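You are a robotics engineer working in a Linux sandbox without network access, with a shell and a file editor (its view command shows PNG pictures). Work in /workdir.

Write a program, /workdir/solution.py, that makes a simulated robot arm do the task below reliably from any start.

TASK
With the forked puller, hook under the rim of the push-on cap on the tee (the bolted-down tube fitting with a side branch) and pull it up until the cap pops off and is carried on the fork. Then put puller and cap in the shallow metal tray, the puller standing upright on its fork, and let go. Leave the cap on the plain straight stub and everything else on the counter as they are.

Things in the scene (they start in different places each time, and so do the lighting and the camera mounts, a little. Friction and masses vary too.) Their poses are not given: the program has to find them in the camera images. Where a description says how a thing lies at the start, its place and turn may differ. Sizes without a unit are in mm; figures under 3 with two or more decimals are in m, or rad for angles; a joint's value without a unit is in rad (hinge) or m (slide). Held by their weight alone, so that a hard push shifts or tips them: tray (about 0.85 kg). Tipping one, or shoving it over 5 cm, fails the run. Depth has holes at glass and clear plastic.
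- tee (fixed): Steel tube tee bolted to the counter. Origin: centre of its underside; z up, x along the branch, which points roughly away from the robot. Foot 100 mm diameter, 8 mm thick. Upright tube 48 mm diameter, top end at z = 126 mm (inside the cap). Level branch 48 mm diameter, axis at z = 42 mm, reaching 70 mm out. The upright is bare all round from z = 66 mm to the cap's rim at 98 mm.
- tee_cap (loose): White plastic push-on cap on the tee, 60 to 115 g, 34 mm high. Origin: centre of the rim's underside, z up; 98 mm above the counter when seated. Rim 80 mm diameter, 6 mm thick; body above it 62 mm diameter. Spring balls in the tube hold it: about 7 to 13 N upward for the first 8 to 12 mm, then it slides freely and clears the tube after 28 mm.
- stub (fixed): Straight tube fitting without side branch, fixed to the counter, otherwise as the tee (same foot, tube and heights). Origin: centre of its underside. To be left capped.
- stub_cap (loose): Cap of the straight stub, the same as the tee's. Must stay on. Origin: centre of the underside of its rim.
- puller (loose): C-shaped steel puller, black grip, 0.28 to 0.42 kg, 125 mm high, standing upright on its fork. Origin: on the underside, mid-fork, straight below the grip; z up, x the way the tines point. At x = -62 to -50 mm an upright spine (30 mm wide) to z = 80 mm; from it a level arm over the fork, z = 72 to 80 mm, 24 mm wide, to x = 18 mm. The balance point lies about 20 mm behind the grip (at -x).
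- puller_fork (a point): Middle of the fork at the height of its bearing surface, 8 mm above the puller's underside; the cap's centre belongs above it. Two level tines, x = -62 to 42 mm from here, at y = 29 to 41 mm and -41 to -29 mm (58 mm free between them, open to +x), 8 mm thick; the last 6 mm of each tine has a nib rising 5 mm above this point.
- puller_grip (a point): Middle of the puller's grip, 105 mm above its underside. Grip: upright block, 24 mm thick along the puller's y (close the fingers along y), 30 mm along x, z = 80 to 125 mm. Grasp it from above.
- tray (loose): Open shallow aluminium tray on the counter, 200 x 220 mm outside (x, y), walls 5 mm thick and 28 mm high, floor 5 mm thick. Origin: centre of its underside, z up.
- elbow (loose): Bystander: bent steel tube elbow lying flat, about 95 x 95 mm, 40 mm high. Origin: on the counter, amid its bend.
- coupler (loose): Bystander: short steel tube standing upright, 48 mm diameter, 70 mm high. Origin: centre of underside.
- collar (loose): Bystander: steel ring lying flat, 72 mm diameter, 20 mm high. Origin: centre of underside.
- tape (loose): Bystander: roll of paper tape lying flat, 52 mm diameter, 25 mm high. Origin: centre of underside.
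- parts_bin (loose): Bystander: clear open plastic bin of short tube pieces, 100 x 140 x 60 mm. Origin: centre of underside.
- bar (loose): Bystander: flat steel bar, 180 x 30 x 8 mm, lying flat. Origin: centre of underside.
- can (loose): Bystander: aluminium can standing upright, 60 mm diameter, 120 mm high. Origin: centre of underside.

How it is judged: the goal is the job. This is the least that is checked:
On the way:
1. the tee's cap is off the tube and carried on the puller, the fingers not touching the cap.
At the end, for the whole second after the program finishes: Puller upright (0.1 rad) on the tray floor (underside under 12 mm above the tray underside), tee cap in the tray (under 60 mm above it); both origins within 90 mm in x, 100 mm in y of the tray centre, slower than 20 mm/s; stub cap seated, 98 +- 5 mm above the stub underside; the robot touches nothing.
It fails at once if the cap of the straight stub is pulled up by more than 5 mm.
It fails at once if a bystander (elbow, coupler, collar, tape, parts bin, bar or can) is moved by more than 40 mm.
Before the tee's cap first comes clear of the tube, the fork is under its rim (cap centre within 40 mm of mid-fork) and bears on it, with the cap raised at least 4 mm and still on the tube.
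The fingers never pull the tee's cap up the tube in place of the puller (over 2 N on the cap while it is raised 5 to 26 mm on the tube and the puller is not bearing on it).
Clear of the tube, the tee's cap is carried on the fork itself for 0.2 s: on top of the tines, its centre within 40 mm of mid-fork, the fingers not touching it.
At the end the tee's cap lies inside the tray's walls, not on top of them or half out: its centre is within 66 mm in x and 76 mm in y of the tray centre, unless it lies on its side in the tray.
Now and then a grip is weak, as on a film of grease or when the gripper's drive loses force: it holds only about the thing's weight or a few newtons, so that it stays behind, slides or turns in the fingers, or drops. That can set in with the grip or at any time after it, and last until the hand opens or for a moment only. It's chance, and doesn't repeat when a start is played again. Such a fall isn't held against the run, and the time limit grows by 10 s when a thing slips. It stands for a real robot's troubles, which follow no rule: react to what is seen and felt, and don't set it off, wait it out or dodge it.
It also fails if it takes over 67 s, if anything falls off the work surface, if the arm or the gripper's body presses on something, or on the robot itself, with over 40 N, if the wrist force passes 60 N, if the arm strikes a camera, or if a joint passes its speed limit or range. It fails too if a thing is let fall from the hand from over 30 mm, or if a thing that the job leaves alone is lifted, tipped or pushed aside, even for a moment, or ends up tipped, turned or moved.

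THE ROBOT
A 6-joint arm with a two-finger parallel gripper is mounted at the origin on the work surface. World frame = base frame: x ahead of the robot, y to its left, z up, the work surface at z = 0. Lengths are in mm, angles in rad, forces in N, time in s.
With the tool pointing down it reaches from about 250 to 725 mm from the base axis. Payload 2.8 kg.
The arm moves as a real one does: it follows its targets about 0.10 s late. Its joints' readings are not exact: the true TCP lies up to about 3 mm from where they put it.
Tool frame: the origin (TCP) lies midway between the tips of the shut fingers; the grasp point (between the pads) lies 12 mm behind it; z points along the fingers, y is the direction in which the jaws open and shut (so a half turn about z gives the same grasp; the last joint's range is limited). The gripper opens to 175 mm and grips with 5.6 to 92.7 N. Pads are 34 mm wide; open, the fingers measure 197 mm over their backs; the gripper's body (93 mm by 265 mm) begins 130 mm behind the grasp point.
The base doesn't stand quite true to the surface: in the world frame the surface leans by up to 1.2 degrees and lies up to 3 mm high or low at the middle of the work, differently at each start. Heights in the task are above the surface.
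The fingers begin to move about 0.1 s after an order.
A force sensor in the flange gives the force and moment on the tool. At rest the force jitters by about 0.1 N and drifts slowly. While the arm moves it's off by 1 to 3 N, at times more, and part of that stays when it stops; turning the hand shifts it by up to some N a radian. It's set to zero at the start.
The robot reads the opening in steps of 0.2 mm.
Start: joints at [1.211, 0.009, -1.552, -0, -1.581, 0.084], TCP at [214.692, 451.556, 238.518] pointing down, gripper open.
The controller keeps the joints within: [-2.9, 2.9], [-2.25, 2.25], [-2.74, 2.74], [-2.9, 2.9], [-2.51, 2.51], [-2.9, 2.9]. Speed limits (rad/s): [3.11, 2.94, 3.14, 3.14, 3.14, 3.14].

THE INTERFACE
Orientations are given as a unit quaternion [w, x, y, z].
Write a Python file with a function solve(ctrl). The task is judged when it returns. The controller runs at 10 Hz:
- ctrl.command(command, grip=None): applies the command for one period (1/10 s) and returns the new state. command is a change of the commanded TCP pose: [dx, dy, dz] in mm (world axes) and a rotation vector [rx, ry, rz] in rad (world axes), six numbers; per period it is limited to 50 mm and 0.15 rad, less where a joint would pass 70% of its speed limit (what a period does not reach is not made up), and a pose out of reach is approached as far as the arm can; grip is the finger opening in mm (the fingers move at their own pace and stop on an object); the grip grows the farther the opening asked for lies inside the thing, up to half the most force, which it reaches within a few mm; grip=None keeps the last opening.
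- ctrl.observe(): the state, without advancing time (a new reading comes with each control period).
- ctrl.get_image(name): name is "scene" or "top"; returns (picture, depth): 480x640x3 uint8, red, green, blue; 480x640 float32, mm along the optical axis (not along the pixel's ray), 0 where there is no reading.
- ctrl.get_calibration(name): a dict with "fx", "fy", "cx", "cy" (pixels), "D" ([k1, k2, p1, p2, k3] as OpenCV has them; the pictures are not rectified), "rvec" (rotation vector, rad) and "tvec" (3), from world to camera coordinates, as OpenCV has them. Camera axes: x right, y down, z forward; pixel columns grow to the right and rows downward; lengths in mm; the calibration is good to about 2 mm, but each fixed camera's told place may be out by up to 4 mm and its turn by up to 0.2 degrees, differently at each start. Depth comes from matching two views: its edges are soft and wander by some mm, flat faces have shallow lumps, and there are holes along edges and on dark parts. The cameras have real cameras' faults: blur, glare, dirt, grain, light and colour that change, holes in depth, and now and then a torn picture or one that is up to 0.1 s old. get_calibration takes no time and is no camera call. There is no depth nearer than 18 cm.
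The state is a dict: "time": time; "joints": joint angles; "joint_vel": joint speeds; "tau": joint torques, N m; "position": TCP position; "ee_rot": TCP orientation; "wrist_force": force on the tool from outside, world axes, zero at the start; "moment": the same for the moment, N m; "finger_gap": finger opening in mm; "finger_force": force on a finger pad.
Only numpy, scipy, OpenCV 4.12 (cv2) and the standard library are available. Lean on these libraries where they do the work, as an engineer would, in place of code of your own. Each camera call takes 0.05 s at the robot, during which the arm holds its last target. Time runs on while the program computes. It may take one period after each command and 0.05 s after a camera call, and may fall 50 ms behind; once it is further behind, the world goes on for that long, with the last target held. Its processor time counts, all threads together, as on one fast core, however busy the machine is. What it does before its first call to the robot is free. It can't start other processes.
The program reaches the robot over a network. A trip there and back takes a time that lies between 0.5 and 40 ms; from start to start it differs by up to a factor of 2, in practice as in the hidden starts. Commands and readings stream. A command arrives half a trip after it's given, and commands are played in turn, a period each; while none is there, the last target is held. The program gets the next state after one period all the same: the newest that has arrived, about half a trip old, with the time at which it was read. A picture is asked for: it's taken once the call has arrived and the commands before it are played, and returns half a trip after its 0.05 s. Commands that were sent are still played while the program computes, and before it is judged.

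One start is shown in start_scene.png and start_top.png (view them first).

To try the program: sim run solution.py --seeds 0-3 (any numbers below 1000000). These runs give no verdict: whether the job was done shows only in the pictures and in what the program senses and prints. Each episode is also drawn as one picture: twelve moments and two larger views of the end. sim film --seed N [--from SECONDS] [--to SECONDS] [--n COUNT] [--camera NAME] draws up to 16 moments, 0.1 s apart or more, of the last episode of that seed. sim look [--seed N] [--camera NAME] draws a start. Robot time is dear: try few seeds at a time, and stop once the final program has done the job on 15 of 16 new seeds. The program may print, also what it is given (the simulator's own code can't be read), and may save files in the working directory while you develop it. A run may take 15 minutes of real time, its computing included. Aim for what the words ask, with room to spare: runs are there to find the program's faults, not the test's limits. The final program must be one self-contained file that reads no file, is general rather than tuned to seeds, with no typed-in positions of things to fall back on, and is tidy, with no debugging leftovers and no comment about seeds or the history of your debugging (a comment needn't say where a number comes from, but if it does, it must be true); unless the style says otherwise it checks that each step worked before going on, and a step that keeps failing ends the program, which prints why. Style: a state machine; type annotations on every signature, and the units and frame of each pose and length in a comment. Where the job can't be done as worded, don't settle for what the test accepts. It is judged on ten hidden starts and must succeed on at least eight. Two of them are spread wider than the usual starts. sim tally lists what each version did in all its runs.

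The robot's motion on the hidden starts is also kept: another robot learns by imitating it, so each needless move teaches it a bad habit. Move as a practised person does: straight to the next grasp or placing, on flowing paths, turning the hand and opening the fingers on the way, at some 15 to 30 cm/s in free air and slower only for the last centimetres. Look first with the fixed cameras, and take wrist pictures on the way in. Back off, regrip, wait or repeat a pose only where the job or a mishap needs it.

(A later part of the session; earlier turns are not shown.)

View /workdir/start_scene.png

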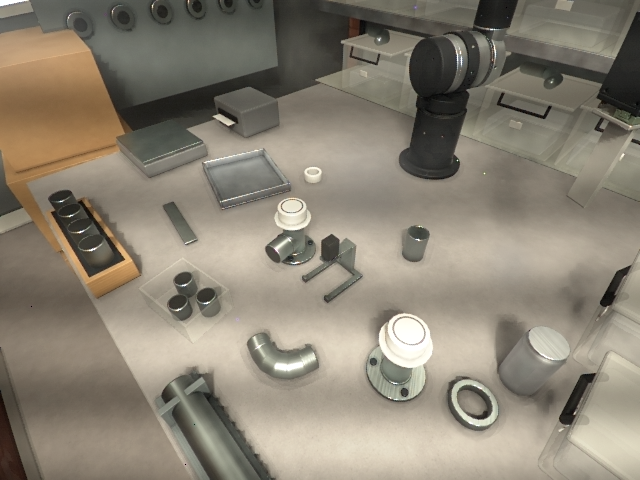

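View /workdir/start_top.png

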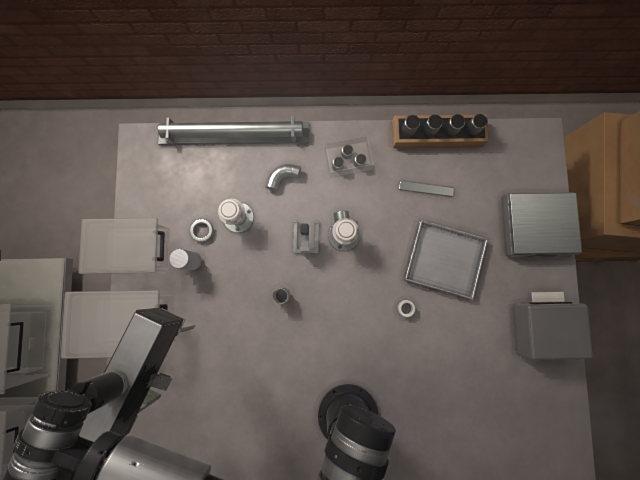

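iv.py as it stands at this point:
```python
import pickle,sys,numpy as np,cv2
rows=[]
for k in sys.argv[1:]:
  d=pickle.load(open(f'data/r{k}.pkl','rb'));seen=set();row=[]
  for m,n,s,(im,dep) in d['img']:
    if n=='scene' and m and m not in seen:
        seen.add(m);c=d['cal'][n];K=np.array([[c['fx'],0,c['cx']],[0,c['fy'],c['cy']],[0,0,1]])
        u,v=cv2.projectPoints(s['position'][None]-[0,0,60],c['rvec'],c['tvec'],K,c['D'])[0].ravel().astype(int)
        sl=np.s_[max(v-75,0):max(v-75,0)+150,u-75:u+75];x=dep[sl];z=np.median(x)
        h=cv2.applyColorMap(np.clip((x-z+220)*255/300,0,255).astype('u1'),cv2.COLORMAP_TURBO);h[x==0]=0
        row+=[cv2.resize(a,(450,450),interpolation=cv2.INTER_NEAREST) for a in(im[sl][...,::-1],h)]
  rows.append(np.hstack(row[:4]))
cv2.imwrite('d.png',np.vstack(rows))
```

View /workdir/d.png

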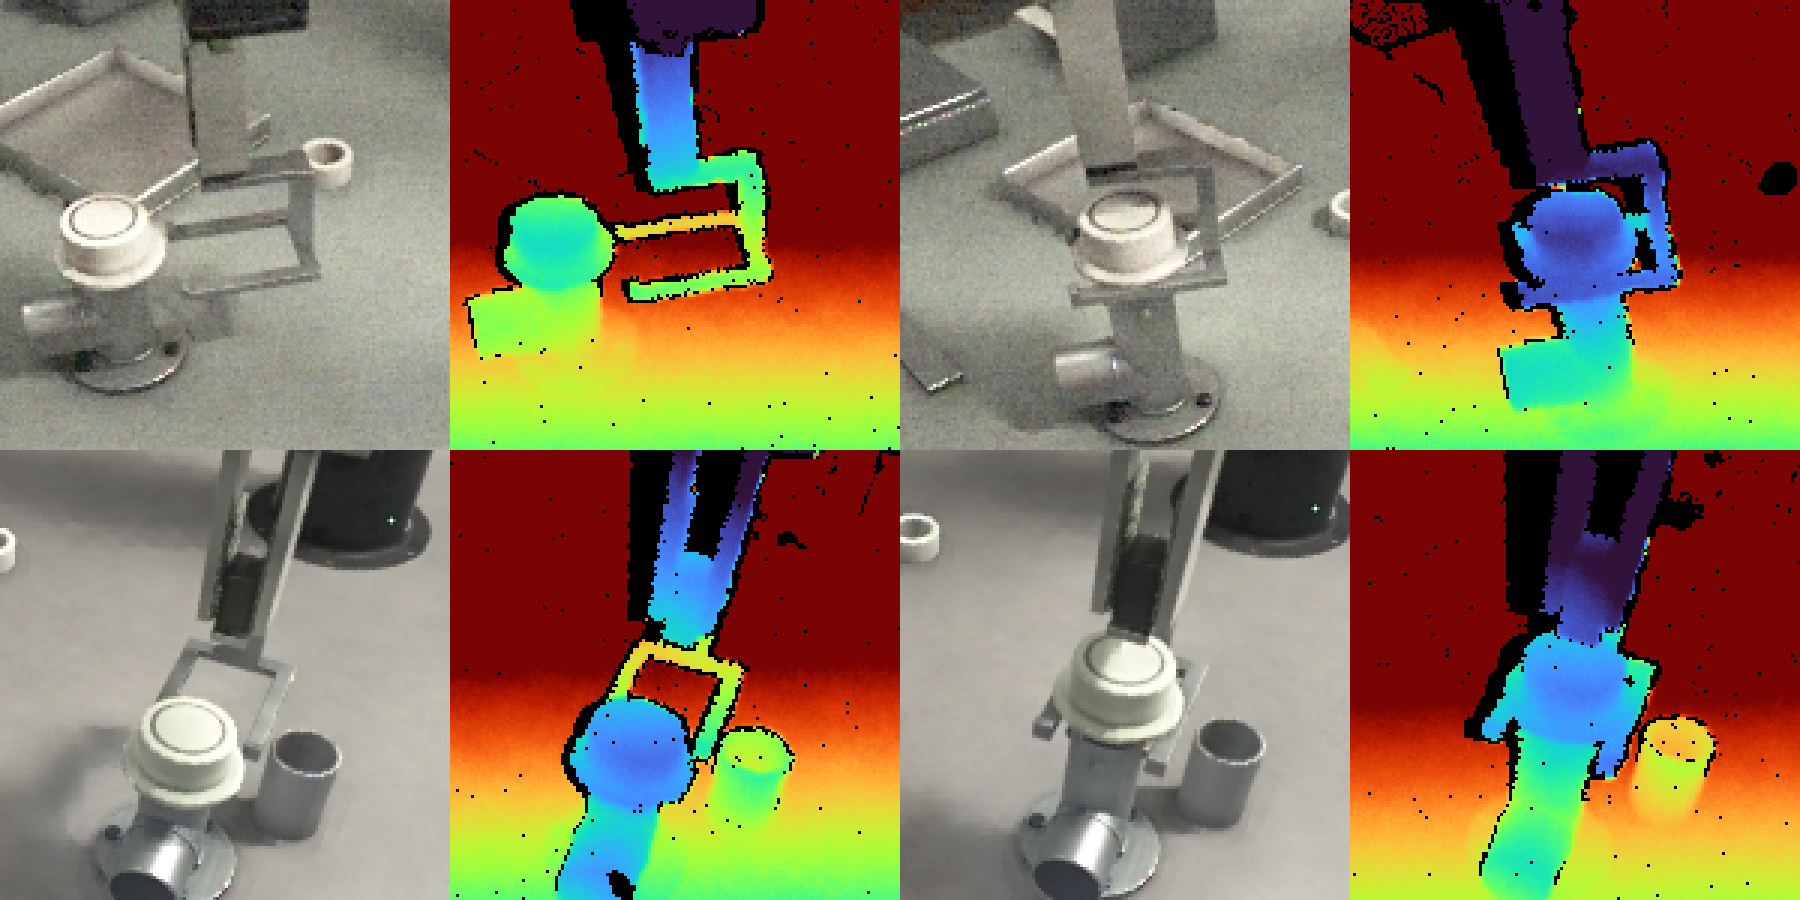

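```bash
cd /workdir; cat > k.py <<'E'
import pickle,numpy as np
S=[l[3] for k in(49778,35646) for l in pickle.load(open(f'data/r{k}.pkl','rb'))['log']]
q=np.array([s['joints'] for s in S]);p=np.array([s['position'] for s in S])
r=p[:,0]*np.cos(q[:,0])+p[:,1]*np.sin(q[:,0]);print(q.min(0),q.max(0))
for sg in(1,-1):
  a=q[:,1];b=q[:,1]+sg*q[:,2]
  A=np.c_[np.sin(a),np.cos(a),np.sin(b),np.cos(b),np.ones(len(a))]
  for y in(r,p[:,2]):
    c=np.linalg.lstsq(A,y,rcond=None)[0];print(sg,c.round(1),(A@c-y).std())
E
python3 k.py
cat > t2.py <<'E'
exec(open('p1.py').read()+open('p2.py').read())
import pickle
np.set_printoptions(precision=1,suppress=True)
for k in(49778,35646):
    d=pickle.load(open(f'data/r{k}.pkl','rb'))
    class C:
        q=[i[3] for i in d['img'][:6]]
        def get_calibration(s,n): return d['cal'][n]
        def get_image(s,n): return s.q.pop(0)
    c=C();cams=[Camera(c,n) for n in('top','scene')];L=survey(cams)
    for m,n,s,im in d['img']:
        if m=='look' and n=='scene':
            c.q=[im];c.observe=lambda:s;e=Arm(c,L.counter).hand()@frame((0,0,-102));cm=cams[1];cm.shoot(1);P=raised_points([cm],55)
            tee=refine(P,FITTING,L.tee,(0,1,2));cap=refine(P,CAP,L.tee@frame((0,0,98)),(0,1,2),6)
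            P=P[FITTING.distance(local(L.tee,P))>8];P=P[local(e,P)[:,2]<85]
            f=refine(P,PULLER,e,(0,1,2));f=refine(P,PULLER,f,(0,1,2),6)
            print(k,local(L.tee,tee[:3,3]),local(L.tee,cap[:3,3]),local(e,f[:3,3]))
E
python3 t2.py
```

```text
[-0.56153062 -0.23452162 -1.90527362 -0.00417747 -1.63753774 -0.66586826] [ 1.21059303  0.41643935 -1.17671035  0.01285147 -1.28845807  0.84077528]
1 [218.7 -20.5  11.3  65.6 525.2] 3.16232898242729
1 [-979.1  505.8   66.1  506.2 -207.4] 2.2234733264307804
-1 [347.5 -25.6 446.3  12.1  72.3] 2.333178616758174
-1 [  -0.5  346.6   -4.   495.3 -109.4] 0.2270016883494291
49778 [-1.  -0.1 -0.5] [-1.8 -0.2 97.6] [ 0.9 -0.3 -1.1]
49778 [-0.9  0.4 -0.4] [-1.6  0.  97.6] [ 1.2 -0.9 -1.2]
49778 [-1.1 -0.3 -0.3] [-1.9 -1.  97.8] [ 1.4 -1.  -1.3]
35646 [-0.2 -0.7  0.2] [-1.1 -0.5 98.2] [ 0.8 -1.9 -0.2]
35646 [-0.4 -0.4  0.6] [-1.2 -0.7 98.7] [ 0.4 -2.5 -0.5]
35646 [-0.3 -0.4  0.3] [-1.2 -0.6 98.4] [ 1.1 -2.6 -0.2]
```

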